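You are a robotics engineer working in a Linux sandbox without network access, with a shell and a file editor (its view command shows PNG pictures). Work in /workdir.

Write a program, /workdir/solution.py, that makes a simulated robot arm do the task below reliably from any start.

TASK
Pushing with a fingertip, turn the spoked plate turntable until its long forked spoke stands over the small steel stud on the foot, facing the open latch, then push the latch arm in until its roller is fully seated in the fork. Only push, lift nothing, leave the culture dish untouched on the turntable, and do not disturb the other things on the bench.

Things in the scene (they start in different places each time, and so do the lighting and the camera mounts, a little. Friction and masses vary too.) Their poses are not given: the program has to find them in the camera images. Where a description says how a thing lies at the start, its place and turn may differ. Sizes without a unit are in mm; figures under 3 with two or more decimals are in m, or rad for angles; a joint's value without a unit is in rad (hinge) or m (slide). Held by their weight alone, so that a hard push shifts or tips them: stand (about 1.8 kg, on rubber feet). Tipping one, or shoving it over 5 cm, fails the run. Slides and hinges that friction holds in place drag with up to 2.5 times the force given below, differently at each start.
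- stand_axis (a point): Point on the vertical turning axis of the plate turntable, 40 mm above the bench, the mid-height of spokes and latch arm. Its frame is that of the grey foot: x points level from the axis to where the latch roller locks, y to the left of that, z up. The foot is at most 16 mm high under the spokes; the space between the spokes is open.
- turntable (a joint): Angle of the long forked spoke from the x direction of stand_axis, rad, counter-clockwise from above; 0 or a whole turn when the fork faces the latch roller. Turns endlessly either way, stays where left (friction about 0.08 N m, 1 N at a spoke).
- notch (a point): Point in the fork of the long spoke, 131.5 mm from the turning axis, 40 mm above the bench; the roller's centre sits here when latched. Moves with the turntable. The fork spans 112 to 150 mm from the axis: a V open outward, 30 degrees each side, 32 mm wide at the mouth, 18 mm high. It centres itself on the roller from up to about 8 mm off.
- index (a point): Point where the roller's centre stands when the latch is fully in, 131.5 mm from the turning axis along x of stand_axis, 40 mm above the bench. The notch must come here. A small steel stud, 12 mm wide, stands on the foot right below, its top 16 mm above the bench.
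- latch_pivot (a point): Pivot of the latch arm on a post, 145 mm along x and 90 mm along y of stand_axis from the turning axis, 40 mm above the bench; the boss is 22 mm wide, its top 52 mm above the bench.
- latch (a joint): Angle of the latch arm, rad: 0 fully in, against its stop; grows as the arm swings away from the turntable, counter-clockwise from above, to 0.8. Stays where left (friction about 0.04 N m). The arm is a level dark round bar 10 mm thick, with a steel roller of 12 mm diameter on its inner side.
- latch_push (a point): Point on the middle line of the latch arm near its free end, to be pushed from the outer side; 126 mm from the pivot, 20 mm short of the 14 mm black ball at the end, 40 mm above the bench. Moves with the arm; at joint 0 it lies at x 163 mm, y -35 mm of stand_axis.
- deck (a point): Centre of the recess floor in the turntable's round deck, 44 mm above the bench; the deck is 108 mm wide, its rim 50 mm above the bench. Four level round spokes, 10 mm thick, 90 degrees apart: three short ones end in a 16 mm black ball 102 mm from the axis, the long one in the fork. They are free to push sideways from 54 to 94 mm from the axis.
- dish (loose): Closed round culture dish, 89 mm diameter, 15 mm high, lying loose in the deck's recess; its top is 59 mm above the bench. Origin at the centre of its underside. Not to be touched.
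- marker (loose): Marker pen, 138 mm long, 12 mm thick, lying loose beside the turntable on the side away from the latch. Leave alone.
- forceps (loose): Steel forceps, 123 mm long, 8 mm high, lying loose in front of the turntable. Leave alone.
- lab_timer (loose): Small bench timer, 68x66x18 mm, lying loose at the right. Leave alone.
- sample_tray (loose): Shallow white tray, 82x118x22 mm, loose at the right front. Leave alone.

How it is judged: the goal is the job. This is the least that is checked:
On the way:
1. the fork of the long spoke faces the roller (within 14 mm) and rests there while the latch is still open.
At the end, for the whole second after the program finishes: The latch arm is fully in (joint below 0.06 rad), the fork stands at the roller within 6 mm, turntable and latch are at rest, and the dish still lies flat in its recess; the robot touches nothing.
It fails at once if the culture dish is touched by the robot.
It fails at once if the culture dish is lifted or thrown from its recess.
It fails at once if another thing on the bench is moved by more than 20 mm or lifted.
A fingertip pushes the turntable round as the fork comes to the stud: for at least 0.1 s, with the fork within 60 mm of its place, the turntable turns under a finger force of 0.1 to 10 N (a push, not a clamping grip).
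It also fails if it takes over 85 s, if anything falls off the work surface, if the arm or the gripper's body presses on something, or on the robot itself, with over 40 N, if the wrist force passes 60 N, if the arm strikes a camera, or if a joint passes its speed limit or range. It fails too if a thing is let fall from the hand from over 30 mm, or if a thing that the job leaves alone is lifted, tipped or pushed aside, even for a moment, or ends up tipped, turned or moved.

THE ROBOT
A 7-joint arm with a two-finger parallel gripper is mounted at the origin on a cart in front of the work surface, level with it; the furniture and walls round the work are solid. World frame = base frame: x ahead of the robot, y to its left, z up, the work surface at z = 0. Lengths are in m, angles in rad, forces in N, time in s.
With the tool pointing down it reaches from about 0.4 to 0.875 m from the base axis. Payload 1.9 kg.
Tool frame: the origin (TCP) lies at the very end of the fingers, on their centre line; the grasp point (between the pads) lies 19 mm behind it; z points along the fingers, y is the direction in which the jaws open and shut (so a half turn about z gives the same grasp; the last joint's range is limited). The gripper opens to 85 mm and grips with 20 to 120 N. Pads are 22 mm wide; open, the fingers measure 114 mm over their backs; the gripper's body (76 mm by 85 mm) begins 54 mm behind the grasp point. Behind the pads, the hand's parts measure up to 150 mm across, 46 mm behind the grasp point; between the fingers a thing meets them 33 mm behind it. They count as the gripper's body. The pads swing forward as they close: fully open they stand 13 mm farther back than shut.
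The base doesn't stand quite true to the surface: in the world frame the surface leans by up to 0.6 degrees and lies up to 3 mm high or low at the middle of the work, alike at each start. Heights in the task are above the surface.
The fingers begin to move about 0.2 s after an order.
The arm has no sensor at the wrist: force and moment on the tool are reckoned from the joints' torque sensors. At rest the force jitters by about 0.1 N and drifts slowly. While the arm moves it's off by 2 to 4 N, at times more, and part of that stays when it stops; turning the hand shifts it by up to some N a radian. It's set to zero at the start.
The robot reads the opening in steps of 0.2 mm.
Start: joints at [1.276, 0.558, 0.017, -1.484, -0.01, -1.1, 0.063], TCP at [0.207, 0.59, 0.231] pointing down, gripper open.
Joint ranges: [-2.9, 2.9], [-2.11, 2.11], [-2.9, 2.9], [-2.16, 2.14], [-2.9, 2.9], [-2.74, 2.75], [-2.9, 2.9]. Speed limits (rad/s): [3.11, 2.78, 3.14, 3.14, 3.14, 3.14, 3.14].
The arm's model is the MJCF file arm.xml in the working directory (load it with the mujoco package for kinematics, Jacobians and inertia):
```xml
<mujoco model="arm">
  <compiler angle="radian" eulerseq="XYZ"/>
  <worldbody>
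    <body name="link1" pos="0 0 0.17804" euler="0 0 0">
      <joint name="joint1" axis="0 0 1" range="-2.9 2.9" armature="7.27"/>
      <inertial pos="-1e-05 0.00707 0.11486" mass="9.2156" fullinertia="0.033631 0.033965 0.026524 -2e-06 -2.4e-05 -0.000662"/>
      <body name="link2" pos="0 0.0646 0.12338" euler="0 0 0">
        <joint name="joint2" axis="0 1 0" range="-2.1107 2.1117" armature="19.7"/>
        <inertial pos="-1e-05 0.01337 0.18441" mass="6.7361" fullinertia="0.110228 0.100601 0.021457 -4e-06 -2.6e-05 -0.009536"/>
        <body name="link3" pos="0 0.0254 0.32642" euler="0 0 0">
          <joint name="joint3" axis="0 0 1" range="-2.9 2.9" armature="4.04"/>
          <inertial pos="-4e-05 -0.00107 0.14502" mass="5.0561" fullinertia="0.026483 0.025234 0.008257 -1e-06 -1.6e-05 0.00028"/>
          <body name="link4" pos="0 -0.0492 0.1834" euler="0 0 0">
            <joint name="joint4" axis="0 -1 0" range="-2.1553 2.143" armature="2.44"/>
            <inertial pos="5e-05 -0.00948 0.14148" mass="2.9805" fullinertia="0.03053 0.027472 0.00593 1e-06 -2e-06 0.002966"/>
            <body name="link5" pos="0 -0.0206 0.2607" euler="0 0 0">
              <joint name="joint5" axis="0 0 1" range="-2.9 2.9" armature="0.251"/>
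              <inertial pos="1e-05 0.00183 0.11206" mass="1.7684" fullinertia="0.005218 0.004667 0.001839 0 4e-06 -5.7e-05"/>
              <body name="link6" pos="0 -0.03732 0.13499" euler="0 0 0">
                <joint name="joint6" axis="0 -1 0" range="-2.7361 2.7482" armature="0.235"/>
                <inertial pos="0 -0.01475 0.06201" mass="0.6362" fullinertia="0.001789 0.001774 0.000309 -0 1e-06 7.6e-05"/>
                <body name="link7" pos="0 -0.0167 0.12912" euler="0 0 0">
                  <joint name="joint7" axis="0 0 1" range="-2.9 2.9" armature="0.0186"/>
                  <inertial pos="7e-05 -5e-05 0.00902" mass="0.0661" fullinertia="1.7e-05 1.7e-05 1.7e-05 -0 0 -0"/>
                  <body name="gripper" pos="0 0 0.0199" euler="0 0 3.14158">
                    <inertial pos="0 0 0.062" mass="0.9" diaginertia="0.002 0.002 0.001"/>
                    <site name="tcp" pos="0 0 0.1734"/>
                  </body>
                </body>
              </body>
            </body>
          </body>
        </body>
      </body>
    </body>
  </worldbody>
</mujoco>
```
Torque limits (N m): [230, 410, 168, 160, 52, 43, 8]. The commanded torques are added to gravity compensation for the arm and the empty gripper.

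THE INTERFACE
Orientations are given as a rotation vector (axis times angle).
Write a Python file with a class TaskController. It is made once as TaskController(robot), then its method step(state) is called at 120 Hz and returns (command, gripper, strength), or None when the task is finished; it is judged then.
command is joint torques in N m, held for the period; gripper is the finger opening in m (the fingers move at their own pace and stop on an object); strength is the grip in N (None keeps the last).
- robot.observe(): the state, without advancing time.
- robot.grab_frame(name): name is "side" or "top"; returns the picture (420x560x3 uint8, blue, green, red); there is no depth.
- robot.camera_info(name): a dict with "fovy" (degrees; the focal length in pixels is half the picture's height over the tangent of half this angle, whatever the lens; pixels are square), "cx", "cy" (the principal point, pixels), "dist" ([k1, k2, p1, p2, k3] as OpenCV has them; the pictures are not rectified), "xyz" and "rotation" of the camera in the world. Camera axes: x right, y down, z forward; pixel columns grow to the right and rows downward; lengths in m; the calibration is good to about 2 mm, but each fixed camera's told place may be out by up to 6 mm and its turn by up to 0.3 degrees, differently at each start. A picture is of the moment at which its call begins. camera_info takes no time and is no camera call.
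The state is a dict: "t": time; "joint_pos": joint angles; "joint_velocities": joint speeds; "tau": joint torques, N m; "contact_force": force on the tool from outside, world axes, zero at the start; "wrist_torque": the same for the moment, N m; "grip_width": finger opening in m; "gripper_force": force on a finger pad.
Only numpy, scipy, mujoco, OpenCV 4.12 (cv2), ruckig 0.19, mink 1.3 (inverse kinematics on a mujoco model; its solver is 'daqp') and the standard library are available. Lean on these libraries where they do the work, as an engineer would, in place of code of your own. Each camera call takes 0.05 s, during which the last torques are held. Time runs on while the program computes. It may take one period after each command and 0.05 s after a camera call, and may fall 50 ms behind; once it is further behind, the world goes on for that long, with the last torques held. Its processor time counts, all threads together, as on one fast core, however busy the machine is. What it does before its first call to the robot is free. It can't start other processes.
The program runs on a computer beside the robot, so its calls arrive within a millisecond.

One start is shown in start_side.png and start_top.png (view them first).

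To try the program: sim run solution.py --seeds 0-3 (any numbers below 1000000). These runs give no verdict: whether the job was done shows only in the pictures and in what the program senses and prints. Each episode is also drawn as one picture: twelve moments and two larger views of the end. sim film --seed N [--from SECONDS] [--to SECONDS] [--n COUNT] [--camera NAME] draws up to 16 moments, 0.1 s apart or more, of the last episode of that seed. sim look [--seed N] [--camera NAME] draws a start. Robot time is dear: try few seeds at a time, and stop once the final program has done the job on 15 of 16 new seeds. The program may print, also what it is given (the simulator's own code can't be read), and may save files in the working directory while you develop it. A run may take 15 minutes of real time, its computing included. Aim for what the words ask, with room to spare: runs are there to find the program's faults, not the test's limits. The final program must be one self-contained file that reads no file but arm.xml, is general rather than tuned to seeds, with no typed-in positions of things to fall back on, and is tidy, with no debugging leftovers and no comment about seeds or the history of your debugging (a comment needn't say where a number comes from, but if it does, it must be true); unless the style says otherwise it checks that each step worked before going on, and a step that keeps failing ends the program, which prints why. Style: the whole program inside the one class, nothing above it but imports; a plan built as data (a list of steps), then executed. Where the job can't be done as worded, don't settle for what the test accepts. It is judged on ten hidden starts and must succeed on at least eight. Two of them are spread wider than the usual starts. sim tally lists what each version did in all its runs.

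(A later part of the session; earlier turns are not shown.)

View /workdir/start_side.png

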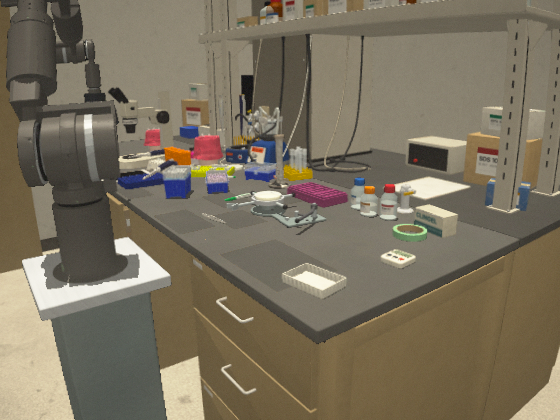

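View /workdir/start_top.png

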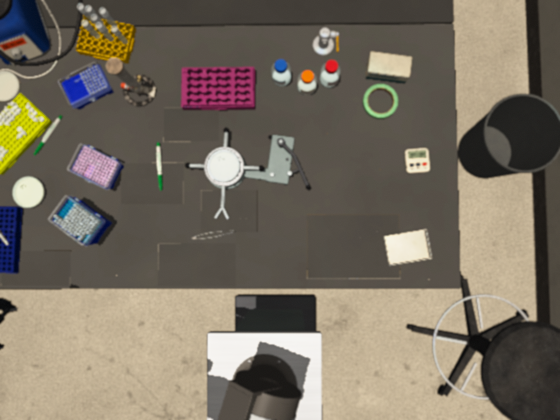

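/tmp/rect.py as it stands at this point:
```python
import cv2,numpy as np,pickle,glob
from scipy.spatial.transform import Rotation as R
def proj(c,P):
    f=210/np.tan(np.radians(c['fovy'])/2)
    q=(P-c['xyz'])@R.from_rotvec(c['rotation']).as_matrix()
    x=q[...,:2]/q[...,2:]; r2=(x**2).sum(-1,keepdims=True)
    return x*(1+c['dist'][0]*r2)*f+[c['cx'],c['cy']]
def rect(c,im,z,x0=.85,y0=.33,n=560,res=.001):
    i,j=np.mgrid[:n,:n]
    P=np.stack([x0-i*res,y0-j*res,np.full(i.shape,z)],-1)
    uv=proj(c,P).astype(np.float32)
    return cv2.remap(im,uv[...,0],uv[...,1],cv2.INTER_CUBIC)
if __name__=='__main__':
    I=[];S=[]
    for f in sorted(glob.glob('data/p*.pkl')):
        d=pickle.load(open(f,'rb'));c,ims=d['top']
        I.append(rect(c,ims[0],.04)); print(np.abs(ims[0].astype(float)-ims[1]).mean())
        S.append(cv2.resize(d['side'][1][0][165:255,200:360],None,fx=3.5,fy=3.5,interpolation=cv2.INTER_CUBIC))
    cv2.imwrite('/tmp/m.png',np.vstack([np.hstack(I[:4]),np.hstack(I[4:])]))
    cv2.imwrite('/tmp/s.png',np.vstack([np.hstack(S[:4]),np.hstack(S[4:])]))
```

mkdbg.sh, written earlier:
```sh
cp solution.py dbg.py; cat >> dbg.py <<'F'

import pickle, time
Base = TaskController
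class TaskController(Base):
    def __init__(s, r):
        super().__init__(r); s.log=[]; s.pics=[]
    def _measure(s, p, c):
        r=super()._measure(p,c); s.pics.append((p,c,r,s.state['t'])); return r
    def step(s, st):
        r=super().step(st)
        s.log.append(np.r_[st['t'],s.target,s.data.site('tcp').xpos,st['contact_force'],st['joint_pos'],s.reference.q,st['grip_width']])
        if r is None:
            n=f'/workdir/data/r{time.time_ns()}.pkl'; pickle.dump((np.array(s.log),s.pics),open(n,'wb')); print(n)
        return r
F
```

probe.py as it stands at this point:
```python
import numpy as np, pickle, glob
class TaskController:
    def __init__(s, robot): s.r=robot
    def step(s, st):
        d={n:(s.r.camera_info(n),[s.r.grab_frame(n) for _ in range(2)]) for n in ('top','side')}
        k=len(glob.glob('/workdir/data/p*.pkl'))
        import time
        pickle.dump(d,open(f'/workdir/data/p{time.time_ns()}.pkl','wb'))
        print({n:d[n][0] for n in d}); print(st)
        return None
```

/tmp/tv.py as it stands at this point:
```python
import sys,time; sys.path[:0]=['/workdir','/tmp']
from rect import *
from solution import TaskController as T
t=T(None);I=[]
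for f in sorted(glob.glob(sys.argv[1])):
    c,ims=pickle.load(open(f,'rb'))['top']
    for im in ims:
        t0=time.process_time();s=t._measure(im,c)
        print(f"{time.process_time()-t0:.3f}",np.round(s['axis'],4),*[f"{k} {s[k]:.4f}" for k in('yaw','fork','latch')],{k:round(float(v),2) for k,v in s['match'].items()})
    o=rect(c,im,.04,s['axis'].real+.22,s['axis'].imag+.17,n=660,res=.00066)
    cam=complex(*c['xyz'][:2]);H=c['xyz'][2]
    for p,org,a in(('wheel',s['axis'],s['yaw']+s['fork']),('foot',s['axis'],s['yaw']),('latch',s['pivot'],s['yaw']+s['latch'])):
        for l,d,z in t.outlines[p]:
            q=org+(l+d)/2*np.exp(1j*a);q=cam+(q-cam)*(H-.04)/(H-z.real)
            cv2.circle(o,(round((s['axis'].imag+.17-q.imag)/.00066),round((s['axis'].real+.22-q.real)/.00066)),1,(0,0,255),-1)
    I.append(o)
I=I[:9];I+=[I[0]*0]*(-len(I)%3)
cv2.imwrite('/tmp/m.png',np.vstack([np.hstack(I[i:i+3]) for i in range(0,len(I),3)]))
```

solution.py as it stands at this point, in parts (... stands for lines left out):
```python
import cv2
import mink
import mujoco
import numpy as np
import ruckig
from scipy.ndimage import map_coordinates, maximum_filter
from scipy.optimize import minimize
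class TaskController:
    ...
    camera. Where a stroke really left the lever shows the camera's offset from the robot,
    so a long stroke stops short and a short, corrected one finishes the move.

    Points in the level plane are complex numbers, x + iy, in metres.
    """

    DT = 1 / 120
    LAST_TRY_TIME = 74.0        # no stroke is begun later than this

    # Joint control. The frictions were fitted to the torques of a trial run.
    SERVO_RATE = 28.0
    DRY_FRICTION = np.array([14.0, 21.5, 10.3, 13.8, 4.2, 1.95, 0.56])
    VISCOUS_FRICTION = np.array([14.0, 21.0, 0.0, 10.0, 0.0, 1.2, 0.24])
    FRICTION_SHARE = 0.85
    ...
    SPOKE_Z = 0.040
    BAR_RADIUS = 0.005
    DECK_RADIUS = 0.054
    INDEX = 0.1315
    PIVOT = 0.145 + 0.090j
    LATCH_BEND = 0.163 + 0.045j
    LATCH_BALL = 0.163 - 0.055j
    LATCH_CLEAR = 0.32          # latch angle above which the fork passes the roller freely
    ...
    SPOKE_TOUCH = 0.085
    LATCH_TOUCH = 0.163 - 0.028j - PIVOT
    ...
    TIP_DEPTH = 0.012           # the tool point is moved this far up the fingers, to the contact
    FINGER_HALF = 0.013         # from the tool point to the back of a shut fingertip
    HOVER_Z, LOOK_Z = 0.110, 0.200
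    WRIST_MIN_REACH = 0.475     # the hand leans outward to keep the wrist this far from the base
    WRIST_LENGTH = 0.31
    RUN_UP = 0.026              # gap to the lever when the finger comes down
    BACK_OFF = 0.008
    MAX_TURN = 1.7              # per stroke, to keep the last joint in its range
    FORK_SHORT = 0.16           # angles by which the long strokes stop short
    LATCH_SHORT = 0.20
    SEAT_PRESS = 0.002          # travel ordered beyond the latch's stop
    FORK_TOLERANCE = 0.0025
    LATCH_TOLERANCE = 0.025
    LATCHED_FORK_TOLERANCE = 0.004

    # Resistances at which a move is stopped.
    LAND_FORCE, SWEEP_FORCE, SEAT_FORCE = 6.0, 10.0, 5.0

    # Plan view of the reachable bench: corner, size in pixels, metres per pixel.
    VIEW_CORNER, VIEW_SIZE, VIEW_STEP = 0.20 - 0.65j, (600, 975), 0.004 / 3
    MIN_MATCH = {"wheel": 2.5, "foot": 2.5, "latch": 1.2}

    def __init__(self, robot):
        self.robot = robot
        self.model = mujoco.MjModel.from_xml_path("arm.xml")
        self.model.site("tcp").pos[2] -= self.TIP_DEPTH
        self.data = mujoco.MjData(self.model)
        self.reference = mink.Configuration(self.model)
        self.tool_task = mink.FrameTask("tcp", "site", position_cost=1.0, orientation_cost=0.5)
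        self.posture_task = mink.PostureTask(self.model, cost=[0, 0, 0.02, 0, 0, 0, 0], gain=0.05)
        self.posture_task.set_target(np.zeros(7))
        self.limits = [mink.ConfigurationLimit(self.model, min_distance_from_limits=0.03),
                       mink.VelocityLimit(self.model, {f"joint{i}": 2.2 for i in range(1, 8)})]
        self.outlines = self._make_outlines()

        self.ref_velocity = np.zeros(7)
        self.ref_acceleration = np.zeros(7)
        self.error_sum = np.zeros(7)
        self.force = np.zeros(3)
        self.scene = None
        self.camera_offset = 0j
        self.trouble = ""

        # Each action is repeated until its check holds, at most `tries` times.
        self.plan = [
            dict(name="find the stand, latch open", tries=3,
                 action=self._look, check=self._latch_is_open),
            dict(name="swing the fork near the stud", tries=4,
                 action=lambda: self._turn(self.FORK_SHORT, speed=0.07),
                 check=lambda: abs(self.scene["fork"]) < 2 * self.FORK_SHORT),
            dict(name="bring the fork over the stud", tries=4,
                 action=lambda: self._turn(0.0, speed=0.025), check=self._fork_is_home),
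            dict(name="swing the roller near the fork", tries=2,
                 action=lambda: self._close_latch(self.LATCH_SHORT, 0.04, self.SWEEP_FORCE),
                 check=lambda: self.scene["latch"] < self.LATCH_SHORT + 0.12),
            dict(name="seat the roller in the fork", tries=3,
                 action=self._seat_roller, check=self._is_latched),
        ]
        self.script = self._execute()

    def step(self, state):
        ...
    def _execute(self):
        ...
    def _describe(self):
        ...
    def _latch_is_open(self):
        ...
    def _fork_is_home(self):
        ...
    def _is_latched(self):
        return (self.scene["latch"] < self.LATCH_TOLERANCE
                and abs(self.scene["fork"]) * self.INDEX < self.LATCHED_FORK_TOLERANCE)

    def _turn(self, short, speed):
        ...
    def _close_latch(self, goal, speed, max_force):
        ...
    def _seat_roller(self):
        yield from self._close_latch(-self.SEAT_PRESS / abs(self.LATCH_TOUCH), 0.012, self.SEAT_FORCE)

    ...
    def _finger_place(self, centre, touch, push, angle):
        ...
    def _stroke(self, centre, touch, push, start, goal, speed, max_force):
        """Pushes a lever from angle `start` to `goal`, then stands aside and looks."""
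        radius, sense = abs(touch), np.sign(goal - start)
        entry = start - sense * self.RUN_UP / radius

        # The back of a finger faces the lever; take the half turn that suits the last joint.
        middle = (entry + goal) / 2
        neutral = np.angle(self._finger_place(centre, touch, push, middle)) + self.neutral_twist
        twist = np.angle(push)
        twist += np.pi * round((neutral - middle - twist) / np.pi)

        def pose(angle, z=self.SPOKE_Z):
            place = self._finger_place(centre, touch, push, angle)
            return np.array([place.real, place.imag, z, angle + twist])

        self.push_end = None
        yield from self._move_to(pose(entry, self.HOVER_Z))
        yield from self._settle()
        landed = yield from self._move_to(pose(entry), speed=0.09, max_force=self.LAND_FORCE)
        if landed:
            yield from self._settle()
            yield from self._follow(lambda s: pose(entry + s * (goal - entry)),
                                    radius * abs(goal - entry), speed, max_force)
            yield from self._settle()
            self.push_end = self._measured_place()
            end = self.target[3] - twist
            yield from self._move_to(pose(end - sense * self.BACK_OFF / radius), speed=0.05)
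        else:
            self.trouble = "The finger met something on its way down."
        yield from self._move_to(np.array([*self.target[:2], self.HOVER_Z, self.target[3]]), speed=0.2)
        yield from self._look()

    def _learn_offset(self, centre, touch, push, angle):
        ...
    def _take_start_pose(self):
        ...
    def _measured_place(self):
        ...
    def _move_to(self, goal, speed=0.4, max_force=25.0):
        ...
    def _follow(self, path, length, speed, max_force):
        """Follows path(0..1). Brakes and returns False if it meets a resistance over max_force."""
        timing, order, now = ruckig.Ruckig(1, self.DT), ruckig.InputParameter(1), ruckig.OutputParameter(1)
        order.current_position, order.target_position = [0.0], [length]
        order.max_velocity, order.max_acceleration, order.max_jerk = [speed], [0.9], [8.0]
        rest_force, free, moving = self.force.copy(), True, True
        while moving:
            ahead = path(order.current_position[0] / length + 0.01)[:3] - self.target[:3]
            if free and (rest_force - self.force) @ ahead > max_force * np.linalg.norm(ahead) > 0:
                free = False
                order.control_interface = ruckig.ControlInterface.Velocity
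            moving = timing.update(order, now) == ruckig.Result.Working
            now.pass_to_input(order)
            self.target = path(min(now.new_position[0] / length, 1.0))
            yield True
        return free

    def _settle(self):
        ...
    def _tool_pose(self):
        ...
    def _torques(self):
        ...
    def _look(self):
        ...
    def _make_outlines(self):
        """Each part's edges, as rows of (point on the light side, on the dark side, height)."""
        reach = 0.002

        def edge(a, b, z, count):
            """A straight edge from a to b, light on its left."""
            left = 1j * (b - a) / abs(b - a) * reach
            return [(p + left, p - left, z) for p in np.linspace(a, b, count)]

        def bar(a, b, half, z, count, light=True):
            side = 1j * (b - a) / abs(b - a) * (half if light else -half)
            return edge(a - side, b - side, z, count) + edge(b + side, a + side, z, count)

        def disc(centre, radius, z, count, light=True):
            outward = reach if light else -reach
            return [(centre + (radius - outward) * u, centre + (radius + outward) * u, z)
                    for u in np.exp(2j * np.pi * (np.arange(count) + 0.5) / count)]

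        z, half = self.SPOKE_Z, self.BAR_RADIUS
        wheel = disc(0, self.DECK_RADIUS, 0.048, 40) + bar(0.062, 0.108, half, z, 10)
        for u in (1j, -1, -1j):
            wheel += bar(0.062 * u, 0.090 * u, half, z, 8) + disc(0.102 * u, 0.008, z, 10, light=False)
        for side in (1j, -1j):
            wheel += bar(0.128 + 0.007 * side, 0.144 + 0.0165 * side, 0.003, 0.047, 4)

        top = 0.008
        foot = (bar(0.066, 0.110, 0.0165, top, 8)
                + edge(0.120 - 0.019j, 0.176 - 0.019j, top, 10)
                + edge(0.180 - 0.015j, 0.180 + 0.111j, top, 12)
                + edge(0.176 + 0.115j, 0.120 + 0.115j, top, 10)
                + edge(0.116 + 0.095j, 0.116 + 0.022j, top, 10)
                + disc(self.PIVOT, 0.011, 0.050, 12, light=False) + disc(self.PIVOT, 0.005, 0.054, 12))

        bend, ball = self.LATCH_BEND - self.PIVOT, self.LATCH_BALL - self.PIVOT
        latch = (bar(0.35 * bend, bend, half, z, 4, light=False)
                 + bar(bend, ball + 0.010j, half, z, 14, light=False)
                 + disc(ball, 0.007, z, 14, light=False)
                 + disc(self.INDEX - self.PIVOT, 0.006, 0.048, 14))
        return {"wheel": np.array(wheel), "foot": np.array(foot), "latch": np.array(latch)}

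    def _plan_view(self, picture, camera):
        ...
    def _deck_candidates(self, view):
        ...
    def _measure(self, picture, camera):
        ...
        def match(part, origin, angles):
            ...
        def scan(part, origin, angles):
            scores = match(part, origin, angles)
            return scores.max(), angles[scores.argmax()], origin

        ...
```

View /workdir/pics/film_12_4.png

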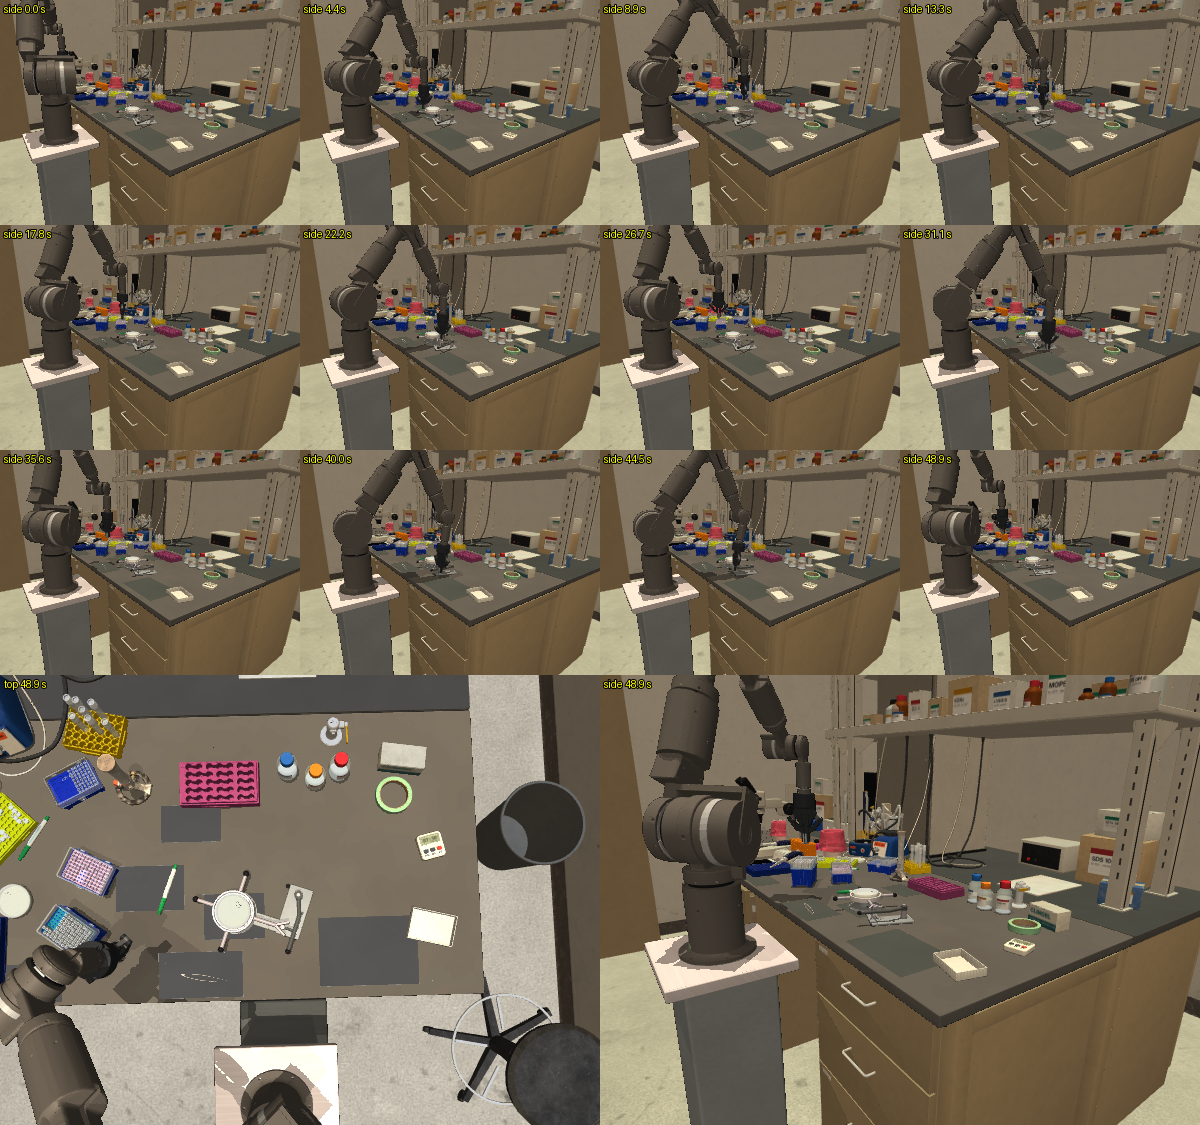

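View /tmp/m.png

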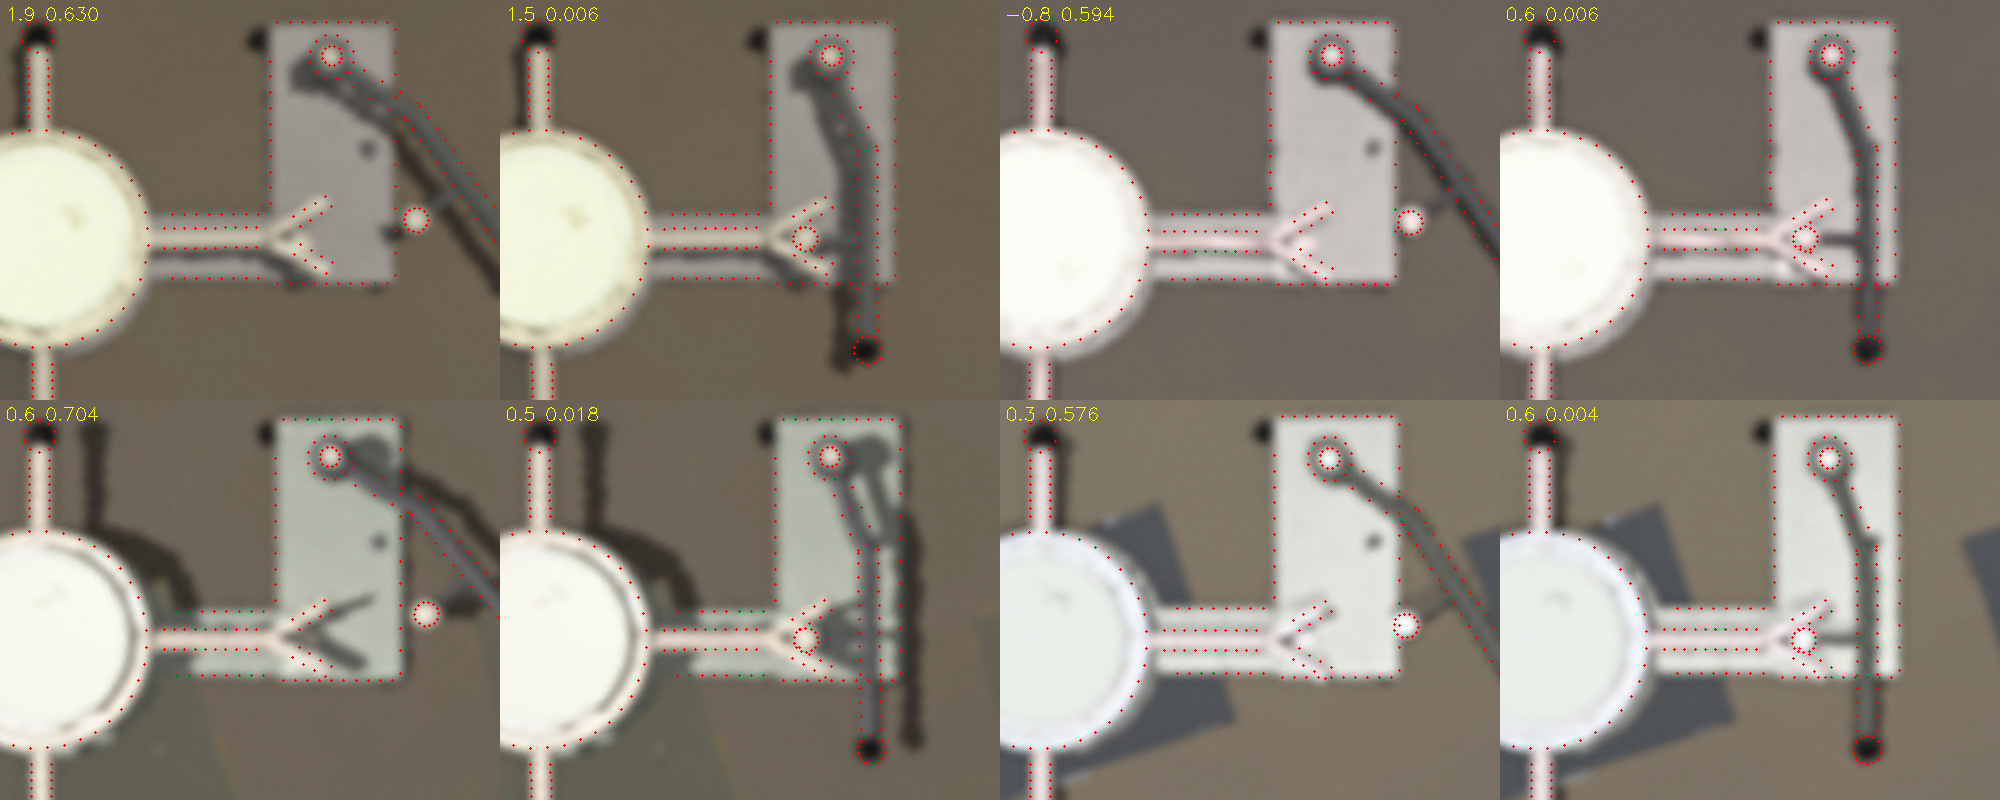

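```bash
cd /workdir; for s in $(seq 100 139); do sim look --seed $s --camera top; done | awk '{print $2}' > /tmp/looks.txt
cat > /tmp/marg.py <<'E'
import sys,re; sys.path[:0]=['/workdir','/tmp']
from rect import *
from scipy.signal import find_peaks
src=open('solution.py').read().replace("            return scores.max(), a","            self.S.append((part,angles,scores))\n            return scores.max(), a")
ns={};exec(src,ns);t=ns['TaskController'](None)
cs=[pickle.load(open(f,'rb'))['top'][0] for f in glob.glob('data/p*.pkl')]
c0=dict(cs[0]);c0['xyz']=np.mean([c['xyz'] for c in cs],0);c0['rotation']=np.mean([c['rotation'] for c in cs],0)
D=[(f,cv2.imread(f),c0) for f in open('/tmp/looks.txt').read().split()]
for f in sorted(glob.glob('data/r*.pkl')): D+=[(f[-9:]+str(i),p[0],p[1]) for i,p in enumerate(pickle.load(open(f,'rb'))[1])]
def two(s):
    s=np.r_[-9,s,-9];p=np.sort(s[find_peaks(s,prominence=.15)[0]])[::-1];return f"{p[0]:.1f}/{p[1] if len(p)>1 else 0:.1f}"
I=[]
for n,im,c in D:
    t.S=[];s=t._measure(im,c);w=sorted([x[2] for x in t.S if x[0]=='wheel'],key=max)
    print(n[-12:],np.round(s['axis'],3),f"yaw {np.degrees(s['yaw']):.0f} fork {s['fork']:.2f} latch {s['latch']:.3f}",'wheel',two(np.roll(w[-1],120-w[-1].argmax())),f"{w[-2].max():.1f}",'foot',two(t.S[3][2]),'latch',two(t.S[-1][2]))
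    if len(I)<40:
        o=rect(c,im,.04,s['axis'].real+.2,s['axis'].imag+.16,n=250,res=.0017)
        for q in(s['axis']+.1315*np.exp(1j*(s['yaw']+s['fork'])),s['pivot'],s['pivot']+(.018-.145j)*np.exp(1j*(s['yaw']+s['latch']))):
            cv2.circle(o,(round((s['axis'].imag+.16-q.imag)/.0017),round((s['axis'].real+.2-q.real)/.0017)),7,(0,0,255),1)
        I.append(o)
cv2.imwrite('/tmp/m.png',np.vstack([np.hstack(I[i:i+8]) for i in range(0,40,8)]))
E
python /tmp/marg.py
```

View /tmp/m.png

```text
s/look_7.png (0.57+0.053j) yaw -113 fork -1.51 latch 0.650 wheel 7.0/5.5 1.1 foot 6.0/0.9 latch 3.8/1.5
s/look_8.png (0.551+0.077j) yaw -89 fork -1.60 latch 0.642 wheel 7.3/5.4 1.5 foot 4.8/1.2 latch 3.4/1.9
s/look_9.png (0.529+0.09j) yaw -99 fork -2.05 latch 0.584 wheel 6.9/5.6 1.3 foot 5.7/0.9 latch 3.7/0.9
/look_10.png (0.542+0.022j) yaw -74 fork 1.84 latch 0.528 wheel 6.8/5.9 1.3 foot 5.0/0.8 latch 4.4/1.2
/look_11.png (0.559+0.113j) yaw -108 fork -1.02 latch 0.556 wheel 6.8/5.3 1.2 foot 5.9/0.9 latch 3.7/0.9
/look_12.png (0.497+0.154j) yaw -89 fork 2.48 latch 0.502 wheel 7.6/6.0 1.2 foot 7.0/1.6 latch 4.0/0.2
/look_13.png (0.532+0.16j) yaw -94 fork 1.27 latch 0.472 wheel 4.1/3.2 1.5 foot 4.9/1.5 latch 4.7/0.7
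/look_14.png (0.561-0.012j) yaw -79 fork -2.14 latch 0.672 wheel 7.6/5.7 1.1 foot 6.1/1.2 latch 4.6/1.0
/look_15.png (0.484+0.028j) yaw -99 fork 2.56 latch 0.652 wheel 7.0/5.7 1.1 foot 6.1/1.1 latch 3.1/1.3
/look_16.png (0.602+0.087j) yaw -100 fork -1.40 latch 0.494 wheel 7.8/5.7 1.3 foot 5.9/1.5 latch 5.2/1.1
/look_17.png (0.534+0.055j) yaw -93 fork 2.62 latch 0.620 wheel 5.9/5.2 1.3 foot 5.5/1.0 latch 3.4/1.5
/look_18.png (0.575-0.045j) yaw -82 fork -1.27 latch 0.710 wheel 6.3/5.3 1.1 foot 5.1/1.0 latch 4.3/0.9
/look_19.png (0.518+0.158j) yaw -112 fork 1.75 latch 0.452 wheel 6.5/5.3 1.3 foot 5.5/0.9 latch 4.1/0.6
/look_20.png (0.582+0.01j) yaw -87 fork 1.82 latch 0.438 wheel 6.5/5.3 1.4 foot 4.9/1.4 latch 2.4/1.4
/look_21.png (0.55-0.082j) yaw -82 fork 1.89 latch 0.496 wheel 7.0/5.7 1.3 foot 6.1/1.2 latch 3.1/1.3
/look_22.png (0.558+0.005j) yaw -77 fork -1.44 latch 0.436 wheel 7.3/5.6 1.2 foot 5.7/0.8 latch 3.6/1.2
/look_23.png (0.481+0.16j) yaw -72 fork 1.34 latch 0.446 wheel 6.2/5.0 1.2 foot 6.2/1.1 latch 2.9/2.8
/look_24.png (0.52+0.083j) yaw -99 fork 1.27 latch 0.532 wheel 7.0/5.5 1.5 foot 4.2/1.3 latch 4.1/1.4
/look_25.png (0.59+0.108j) yaw -105 fork -2.61 latch 0.536 wheel 6.2/5.2 1.0 foot 5.2/1.4 latch 3.1/1.0
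/look_26.png (0.586+0.03j) yaw -106 fork -0.90 latch 0.622 wheel 8.3/6.4 1.3 foot 5.4/1.0 latch 4.2/1.5
/look_27.png (0.61+0.157j) yaw -84 fork -1.37 latch 0.558 wheel 8.0/5.9 1.3 foot 5.0/1.0 latch 3.1/1.5
/look_28.png (0.573+0.035j) yaw -87 fork -3.12 latch 0.634 wheel 6.6/5.3 1.4 foot 2.2/1.1 latch 2.4/0.8
/look_29.png (0.536+0.031j) yaw -103 fork 2.21 latch 0.680 wheel 6.3/5.3 1.1 foot 5.7/1.3 latch 3.7/0.9
/look_30.png (0.502+0.118j) yaw -106 fork 1.73 latch 0.468 wheel 5.6/4.5 1.4 foot 6.3/1.0 latch 3.9/0.8
/look_31.png (0.569+0.042j) yaw -79 fork 2.25 latch 0.496 wheel 7.0/5.8 1.2 foot 5.4/0.8 latch 2.7/1.5
/look_32.png (0.576+0.122j) yaw -106 fork 2.78 latch 0.460 wheel 6.8/5.5 1.2 foot 5.9/1.0 latch 4.0/0.8
/look_33.png (0.561+0.113j) yaw -68 fork 2.21 latch 0.582 wheel 7.6/5.7 1.5 foot 6.2/0.8 latch 3.0/1.1
/look_34.png (0.576+0.031j) yaw -72 fork -1.09 latch 0.622 wheel 6.9/5.2 1.2 foot 5.7/0.8 latch 3.8/1.2
/look_35.png (0.487+0.065j) yaw -94 fork 2.21 latch 0.472 wheel 7.0/5.6 1.2 foot 6.3/1.2 latch 4.5/1.2
/look_36.png (0.538-0.013j) yaw -75 fork -1.71 latch 0.648 wheel 6.8/5.1 1.5 foot 6.2/1.1 latch 4.6/1.2
/look_37.png (0.575-0.042j) yaw -94 fork 2.61 latch 0.476 wheel 7.2/5.7 1.2 foot 5.1/1.1 latch 4.1/1.1
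/look_38.png (0.605+0.136j) yaw -109 fork -1.64 latch 0.508 wheel 6.5/5.0 1.2 foot 4.7/1.6 latch 2.7/1.4
/look_39.png (0.557+0.201j) yaw -75 fork -1.84 latch 0.542 wheel 6.4/4.9 1.4 foot 5.2/0.9 latch 3.0/0.6
/look_40.png (0.5+0.148j) yaw -87 fork -2.73 latch 0.612 wheel 6.6/5.2 1.4 foot 4.9/1.0 latch 4.2/1.4
/look_41.png (0.544+0.061j) yaw -78 fork 2.37 latch 0.568 wheel 7.3/5.8 1.1 foot 5.5/1.0 latch 4.7/0.7
/look_42.png (0.546+0.131j) yaw -70 fork -2.24 latch 0.678 wheel 7.0/5.5 1.3 foot 2.3/1.0 latch 2.1/1.4
/look_43.png (0.541+0.068j) yaw -98 fork -2.71 latch 0.476 wheel 6.8/5.6 1.2 foot 4.6/1.2 latch 3.0/1.5
/look_44.png (0.515-0.01j) yaw -84 fork 1.92 latch 0.658 wheel 7.7/5.9 1.3 foot 6.3/0.9 latch 4.2/1.3
/look_45.png (0.513+0.014j) yaw -71 fork 1.04 latch 0.674 wheel 6.6/5.0 1.4 foot 5.0/1.0 latch 3.9/1.1
/look_46.png (0.56-0.027j) yaw -112 fork -3.06 latch 0.684 wheel 7.1/5.7 1.1 foot 4.9/0.8 latch 3.6/0.9
66747.pkl0 (0.532+0.056j) yaw -70 fork -1.07 latch 0.632 wheel 6.8/5.0 1.4 foot 4.4/1.0 latch 3.8/1.0
66747.pkl1 (0.532+0.056j) yaw -70 fork -0.11 latch 0.632 wheel 6.3/4.9 1.4 foot 4.0/1.2 latch 3.9/1.0
66747.pkl2 (0.532+0.055j) yaw -70 fork 0.01 latch 0.630 wheel 6.4/5.0 1.4 foot 4.3/1.5 latch 3.9/1.0
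66747.pkl3 (0.532+0.056j) yaw -70 fork 0.01 latch 0.064 wheel 6.1/5.1 1.4 foot 4.3/0.9 latch 3.1/0.2
66747.pkl4 (0.532+0.055j) yaw -70 fork 0.01 latch 0.006 wheel 6.2/5.0 1.4 foot 4.3/1.1 latch 3.0/0.7
77522.pkl0 (0.575+0.019j) yaw -87 fork -1.38 latch 0.590 wheel 6.9/5.3 1.2 foot 6.0/0.9 latch 3.9/1.4
77522.pkl1 (0.574+0.019j) yaw -87 fork -0.15 latch 0.594 wheel 6.7/5.4 1.2 foot 6.4/1.1 latch 4.1/1.4
77522.pkl2 (0.574+0.019j) yaw -87 fork -0.01 latch 0.594 wheel 6.4/5.5 1.2 foot 6.7/0.8 latch 4.1/1.5
77522.pkl3 (0.574+0.019j) yaw -87 fork -0.01 latch 0.226 wheel 6.3/5.5 1.2 foot 6.5/0.9 latch 4.7/1.1
77522.pkl4 (0.574+0.019j) yaw -87 fork 0.00 latch 0.006 wheel 6.2/5.3 1.2 foot 6.6/1.5 latch 5.5/1.1
66908.pkl0 (0.542+0.087j) yaw -109 fork 2.33 latch 0.696 wheel 7.5/5.8 1.2 foot 6.2/1.2 latch 3.0/1.0
66908.pkl1 (0.542+0.087j) yaw -109 fork 0.68 latch 0.702 wheel 7.2/5.8 1.2 foot 6.1/1.1 latch 3.1/0.9
66908.pkl2 (0.542+0.087j) yaw -109 fork 0.16 latch 0.700 wheel 6.8/5.6 1.2 foot 5.6/1.1 latch 3.1/1.1
66908.pkl3 (0.543+0.087j) yaw -109 fork 0.00 latch 0.704 wheel 6.6/5.7 1.2 foot 6.4/1.6 latch 3.0/1.0
66908.pkl4 (0.543+0.087j) yaw -109 fork 0.00 latch 0.212 wheel 6.5/5.7 1.2 foot 6.1/0.9 latch 4.9/0.4
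66908.pkl5 (0.543+0.087j) yaw -109 fork 0.00 latch 0.018 wheel 6.6/5.7 1.2 foot 6.1/0.9 latch 4.9/0.9
78401.pkl0 (0.496+0.098j) yaw -110 fork 3.14 latch 0.566 wheel 7.0/5.5 1.2 foot 7.1/0.8 latch 4.2/0.7
78401.pkl1 (0.496+0.099j) yaw -110 fork 1.40 latch 0.572 wheel 7.8/6.0 1.2 foot 7.4/1.1 latch 4.3/0.7
78401.pkl2 (0.497+0.099j) yaw -110 fork 0.11 latch 0.576 wheel 6.8/5.8 1.2 foot 7.1/1.0 latch 4.3/0.5
78401.pkl3 (0.497+0.099j) yaw -110 fork 0.00 latch 0.576 wheel 6.4/5.7 1.2 foot 7.3/1.2 latch 4.3/1.0
78401.pkl4 (0.497+0.099j) yaw -110 fork 0.00 latch 0.174 wheel 6.5/5.7 1.2 foot 7.0/0.7 latch 5.4/0.6
78401.pkl5 (0.497+0.099j) yaw -110 fork 0.00 latch 0.004 wheel 6.4/5.7 1.2 foot 7.4/0.8 latch 6.3/1.4
```

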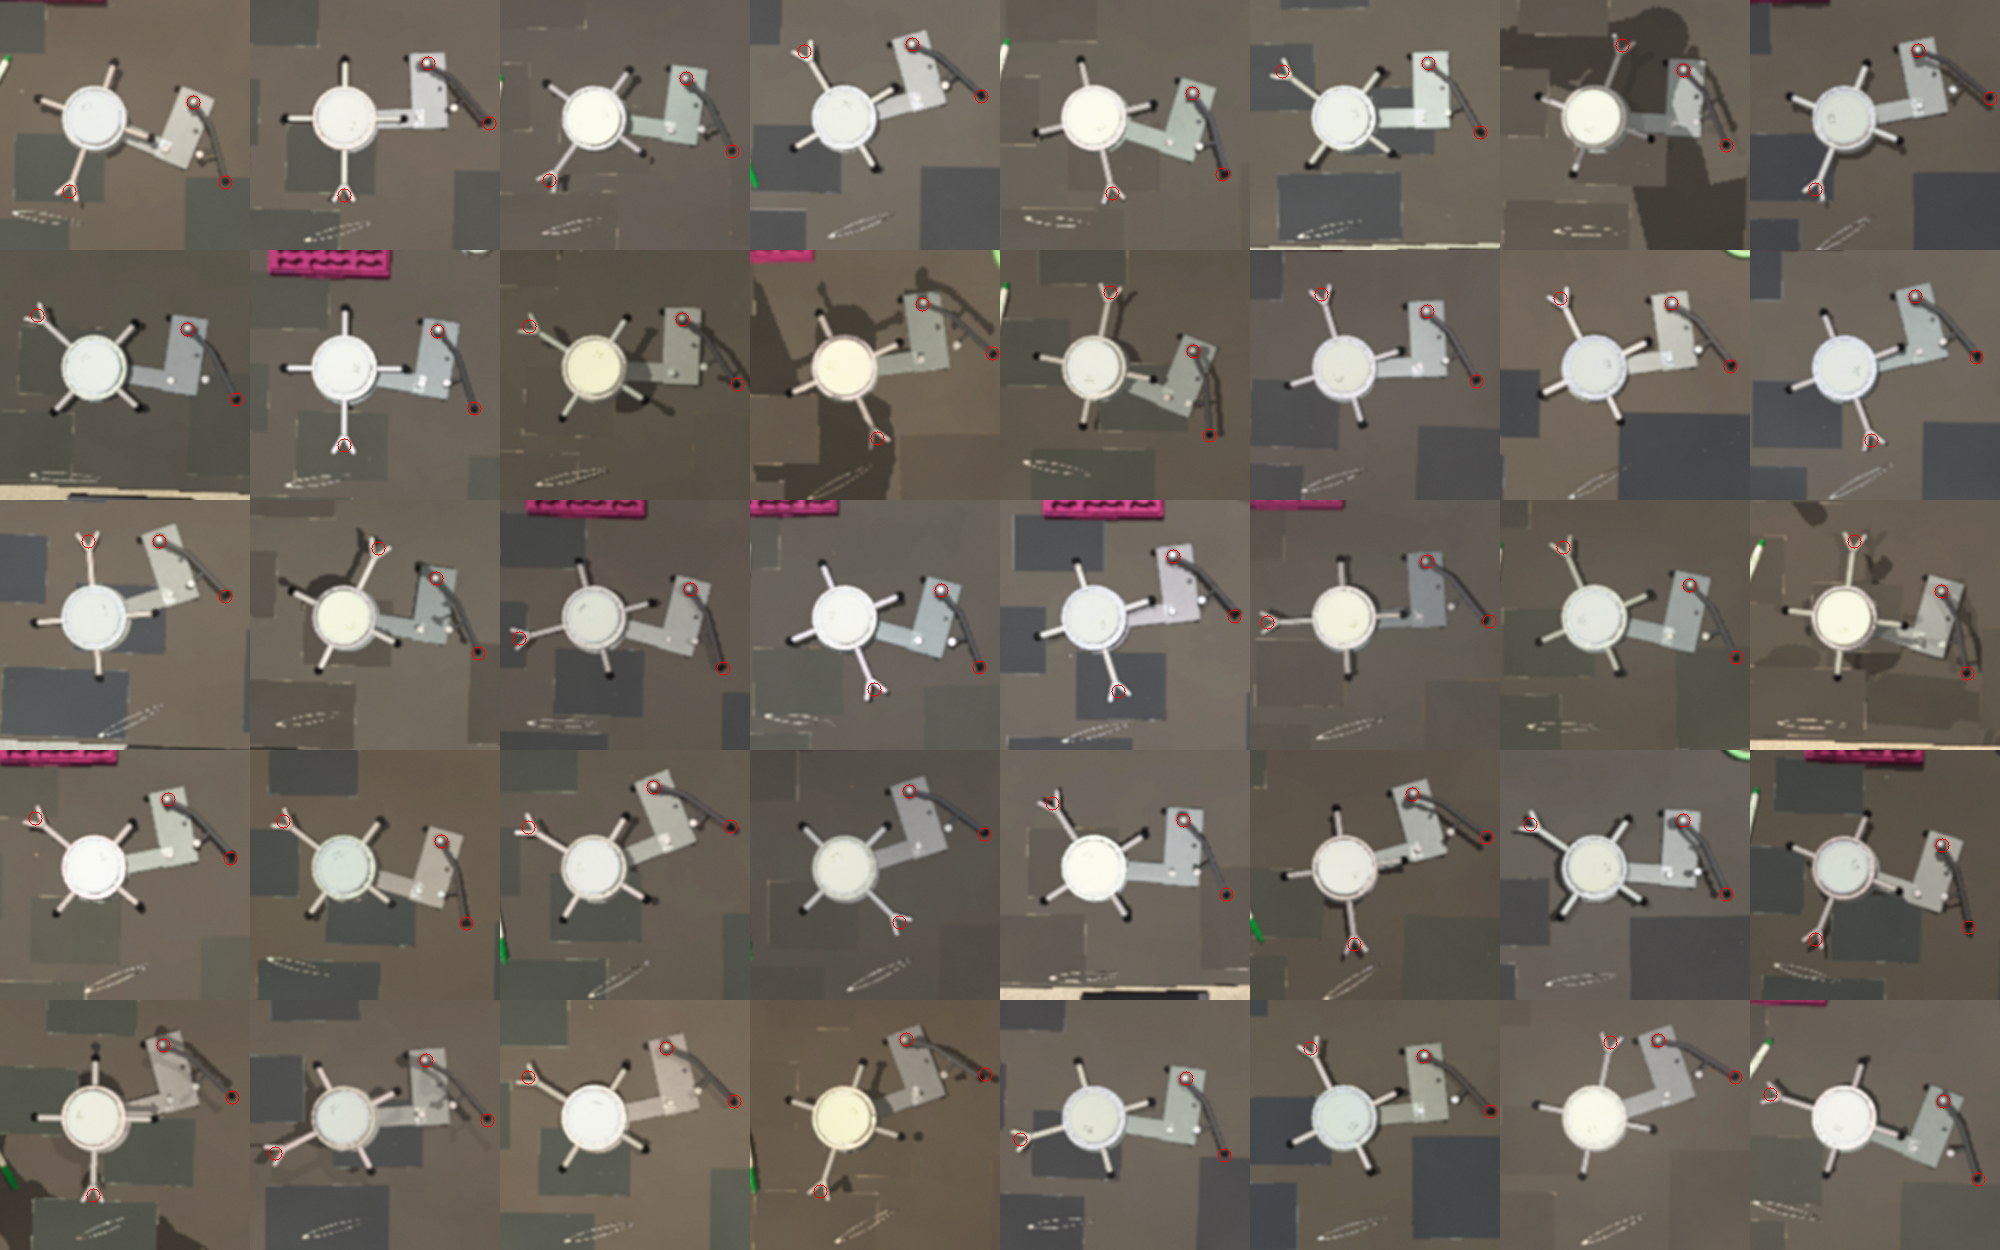

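```bash
cd /workdir; cat > /tmp/ch.py <<'E'
exec(open('/tmp/marg.py').read().split('I=[]')[0])
def tw(s):
    s=np.r_[-9,s,-9];p=np.sort(s[find_peaks(s,prominence=.15)[0]])[::-1];return p[0],(p[1] if len(p)>1 else 0)
for nm,wt in(('grey',[.114,.587,.299]),('blue',[1,0,0]),('bg',[.6,.4,0]),('mean',[.33,.33,.33])):
    A=[]
    for n,im,c in D:
        g=(im@np.array(wt))[...,None].repeat(3,2);t.S=[];s=t._measure(g,c);w=sorted([x[2] for x in t.S if x[0]=='wheel'],key=max)
        a,b,d=tw(np.roll(w[-1],120-w[-1].argmax())),tw(t.S[3][2]),tw(t.S[-1][2]);A.append([a[0],a[0]-a[1],s['match']['foot'],b[0]-b[1],d[0],d[0]-d[1]])
    print(nm);print(np.sort(A,0)[:4].T.round(1))
t.S=[];t._measure(*D[16][1:]);print(np.c_[t.S[-1][1]-t.S[-1][1][30],t.S[-1][2]][220:300:4].round(3))
I=[cv2.resize(rect(c0,D[i][1],.04,.8,.3,n=480),None,fx=1,fy=1) for i in (16,21,35,6)];cv2.imwrite('/tmp/m.png',np.hstack(I))
E
python /tmp/ch.py
```

View /tmp/m.png

```text
grey
[[4.1 5.6 5.9 6.1]
 [0.7 0.7 0.7 0.7]
 [2.3 2.7 4.4 4.4]
 [1.1 1.3 2.8 2.8]
 [2.1 2.4 2.4 2.7]
 [0.1 0.7 1.  1.2]]
blue
[[4.1 5.6 5.6 5.7]
 [0.6 0.7 0.7 0.7]
 [2.6 3.  4.6 4.7]
 [1.2 1.6 3.  3. ]
 [1.7 2.  2.1 2.1]
 [0.2 0.2 0.7 0.7]]
bg
[[4.1 5.8 5.8 5.9]
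 [0.6 0.7 0.7 0.7]
 [2.5 2.9 4.6 4.6]
 [1.2 1.5 2.9 2.9]
 [2.  2.1 2.3 2.4]
 [0.5 0.7 0.8 0.9]]
mean
[[4.1 5.8 6.  6.1]
 [0.7 0.7 0.7 0.7]
 [2.3 2.7 4.4 4.4]
 [1.1 1.3 2.8 2.8]
 [2.1 2.2 2.4 2.6]
 [0.1 0.7 0.8 1.1]]
[[0.38  1.272]
 [0.388 1.65 ]
 [0.396 2.033]
 [0.404 2.395]
 [0.412 2.69 ]
 [0.42  2.87 ]
 [0.428 2.855]
 [0.436 2.834]
 [0.444 2.913]
 [0.452 2.857]
 [0.46  2.674]
 [0.468 2.68 ]
 [0.476 2.797]
 [0.484 2.799]
 [0.492 2.651]
 [0.5   2.409]
 [0.508 2.128]
 [0.516 1.852]
 [0.524 1.587]
 [0.532 1.265]]
```

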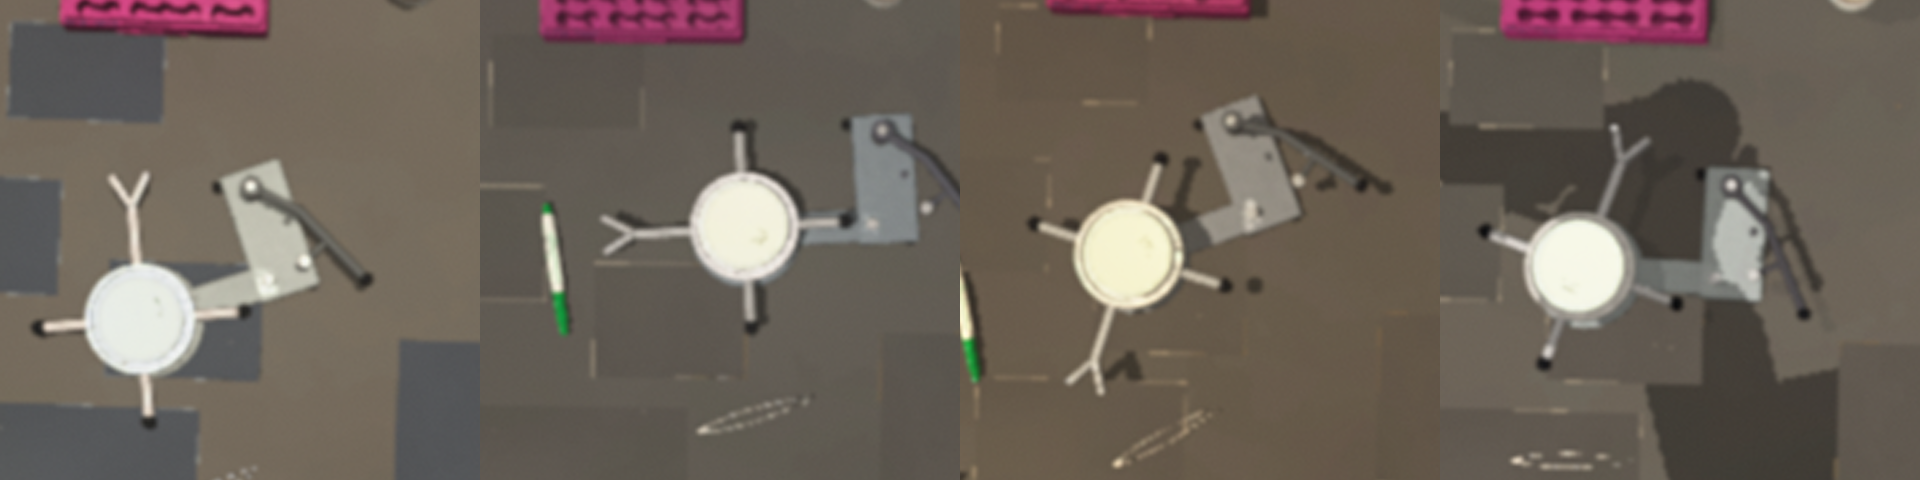

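```bash
cd /workdir; python - <<'E'
s=open('solution.py').read()
def rep(a,b):
    global s
    assert a in s,a
    s=s.replace(a,b)
rep("half, z, 4, light=False)","half, z, 3, light=False)")
rep("half, z, 14, light=False)","half, z, 7, light=False)")
rep("0.007, z, 14,","0.007, z, 18,")
rep("0.006, 0.048, 14","0.006, 0.048, 18")
rep("        bend, ball = ","        # Ball and roller get most of the points: the bar is easily confused with its shadow.\n        bend, ball = ")
rep("SEAT_PRESS = 0.002          # travel ordered beyond the latch's stop","SEAT_SEARCH = 0.006         # how far past its expected place the latch's stop is felt for")
rep("SEAT_PRESS","SEAT_SEARCH")
rep("LATCH_TOLERANCE = 0.025","LATCH_TOLERANCE = 0.035")
rep("LAST_TRY_TIME = 74.0","LAST_TRY_TIME = 70.0")
rep('"foot": 2.5','"foot": 1.8')
rep("6.0, 10.0, 5.0","6.0, 10.0, 4.5")
rep('''        return (self.scene["latch"] < self.LATCH_TOLERANCE
''','''        return (self.met_stop and self.scene["latch"] < self.LATCH_TOLERANCE
''')
rep('''        self.push_end = None
        yield''','''        self.push_end, self.met_stop = None, False
        yield''')
rep('''        self.trouble = ""
''','''        self.push_end = None
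        self.met_stop = False
        self.trouble = ""
''')
rep('''            yield from self._follow(lambda s: pose(entry + s * (goal - entry)),
                                    radius * abs(goal - entry), speed, max_force)
''','''            swept = yield from self._follow(lambda s: pose(entry + s * (goal - entry)),
                                            radius * abs(goal - entry), speed, max_force)
            self.met_stop = not swept
''')
rep('''        rest_force, free, moving = self.force.copy(), True, True
        while moving:
            ahead = path(order.current_position[0] / length + 0.01)[:3] - self.target[:3]
            if free and (rest_force - self.force) @ ahead''','''        free, moving = True, True
        while moving:
            travelled = order.current_position[0]
            if travelled < self.TARE_TRAVEL:
                tare = self.force.copy()
            ahead = path(travelled / length + 0.01)[:3] - self.target[:3]
            if free and (tare - self.force) @ ahead''')
rep("6.0, 10.0, 4.5\n","6.0, 10.0, 4.5\n    TARE_TRAVEL = 0.008         # the force reading shifts as a move begins, so it is zeroed here\n")
open('solution.py','w').write(s)
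E
python /tmp/ch.py | head -7; sh mkdbg.sh; for s in 106 116 121 135; do sim run dbg.py --seeds $s; done
```

```text
grey
[[4.1 5.6 5.9 6.1]
 [0.7 0.7 0.7 0.7]
 [2.3 2.7 4.4 4.4]
 [1.1 1.3 2.8 2.8]
 [2.7 2.8 3.4 3.8]
 [0.9 1.6 1.6 2. ]]
seed 106: ran (40.27 s, 0.05 s of it while the program computed)
  peaks (forces smoothed over 0.04 s; joint_speed as a share of its limit): {'wrist_N': 6.08, 'joint_speed': 0.34}
  printed:
      0.6 s  done: find the stand, latch open (fork +167.2 mm of arc from the stud, latch at 0.456 rad)
    miss -2.43 (-1-0.09j) (0.5408+0.1375j) -1.606 [6.6, 5.3, 3.6]
     10.5 s  done: swing the fork near the stud (fork +16.8 mm of arc from the stud, latch at 0.462 rad)
    miss 0.22 (-1+0.03j) (0.5408+0.1375j) -1.608 [6.2, 5.7, 3.7]
     19.1 s  done: bring the fork over the stud (fork +1.1 mm of arc from the stud, latch at 0.464 rad)
    miss 3.01 (-0.19+0.98j) (0.5408+0.1376j) -1.607 [6.2, 5.5, 4.3]
     27.9 s  done: swing the roller near the fork (fork +1.0 mm of arc from the stud, latch at 0.226 rad)
    miss 1.19 (0.03+1j) (0.5409+0.1379j) -1.609 [6.1, 5.7, 4.1]
     39.0 s  done: seat the roller in the fork (fork +1.1 mm of arc from the stud, latch at 0.008 rad)
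    /workdir/data/r1799221942121151408.pkl
seed 106 drawn, picture: /workdir/pics/film_13_106.png
1 run
seed 116: ran (37.77 s)
  peaks (forces smoothed over 0.04 s; joint_speed as a share of its limit): {'wrist_N': 8.14, 'joint_speed': 0.32}
  printed:
      0.5 s  done: find the stand, latch open (fork +175.5 mm of arc from the stud, latch at 0.462 rad)
    miss 0.89 (-0.87-0.49j) (0.4866+0.1421j) -1.22 [7.3, 5.4, 4.2]
      9.4 s  done: swing the fork near the stud (fork +20.6 mm of arc from the stud, latch at 0.456 rad)
    miss -0.68 (-0.94-0.34j) (0.4864+0.1422j) -1.224 [6.8, 6.4, 4.1]
     17.6 s  done: bring the fork over the stud (fork -0.0 mm of arc from the stud, latch at 0.464 rad)
    miss -5.07 (-0.49+0.87j) (0.4864+0.1422j) -1.223 [6.9, 6.0, 4.3]
     25.7 s  done: swing the roller near the fork (fork -0.2 mm of arc from the stud, latch at 0.160 rad)
    miss 0.34 (-0.34+0.94j) (0.4865+0.1423j) -1.223 [6.8, 6.4, 4.8]
     36.5 s  done: seat the roller in the fork (fork +0.5 mm of arc from the stud, latch at -0.002 rad)
    /workdir/data/r1799221993709060977.pkl
seed 116 drawn, picture: /workdir/pics/film_14_116.png
1 run
seed 121: ran (47.99 s)
  peaks (forces smoothed over 0.04 s; joint_speed as a share of its limit): {'wrist_N': 7.48, 'joint_speed': 0.56}
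  printed:
      0.5 s  done: find the stand, latch open (fork -411.7 mm of arc from the stud, latch at 0.616 rad)
    miss -4.16 (0.25-0.97j) (0.5796+0.0156j) -1.516 [7.0, 4.2, 3.5]
    miss 4.74 (0.99-0.16j) (0.5793+0.016j) -1.519 [7.0, 4.5, 3.4]
     17.8 s  done: swing the fork near the stud (fork -27.4 mm of arc from the stud, latch at 0.630 rad)
    miss 0.42 (1+0.05j) (0.579+0.0159j) -1.513 [6.6, 4.4, 3.5]
     26.3 s  done: bring the fork over the stud (fork -1.1 mm of arc from the stud, latch at 0.622 rad)
    miss 0.92 (-0.27+0.96j) (0.579+0.0159j) -1.514 [6.6, 4.2, 3.5]
     35.4 s  done: swing the roller near the fork (fork -1.0 mm of arc from the stud, latch at 0.214 rad)
    miss 3.01 (-0.08+1j) (0.5792+0.0164j) -1.515 [6.4, 4.1, 4.1]
     46.7 s  done: seat the roller in the fork (fork -0.0 mm of arc from the stud, latch at 0.024 rad)
    /workdir/data/r1799222054167357040.pkl
seed 121 drawn, picture: /workdir/pics/film_15_121.png
1 run
seed 135: ran (47.68 s)
  peaks (forces smoothed over 0.04 s; joint_speed as a share of its limit): {'wrist_N': 7.62, 'joint_speed': 0.6}
  printed:
      0.8 s  done: find the stand, latch open (fork -294.4 mm of arc from the stud, latch at 0.632 rad)
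    miss 2.45 (0.98-0.18j) (0.5248+0.1354j) -1.186 [6.8, 4.9, 3.3]
    miss 1.53 (0.98+0.21j) (0.5247+0.1355j) -1.187 [6.9, 4.9, 3.3]
     17.0 s  done: swing the fork near the stud (fork -23.3 mm of arc from the stud, latch at 0.638 rad)
    miss 0.41 (0.93+0.37j) (0.5246+0.1355j) -1.186 [6.9, 4.8, 3.3]
     25.4 s  done: bring the fork over the stud (fork -0.7 mm of arc from the stud, latch at 0.636 rad)
    miss 3.52 (-0.58+0.81j) (0.5246+0.1355j) -1.187 [7.0, 4.5, 3.9]
     35.0 s  done: swing the roller near the fork (fork -0.5 mm of arc from the stud, latch at 0.236 rad)
    miss 1.19 (-0.39+0.92j) (0.5245+0.1354j) -1.185 [6.9, 4.7, 4.1]
     46.4 s  done: seat the roller in the fork (fork +0.2 mm of arc from the stud, latch at 0.016 rad)
    /workdir/data/r1799222111640282108.pkl
seed 135 drawn, picture: /workdir/pics/film_16_135.png
1 run
```

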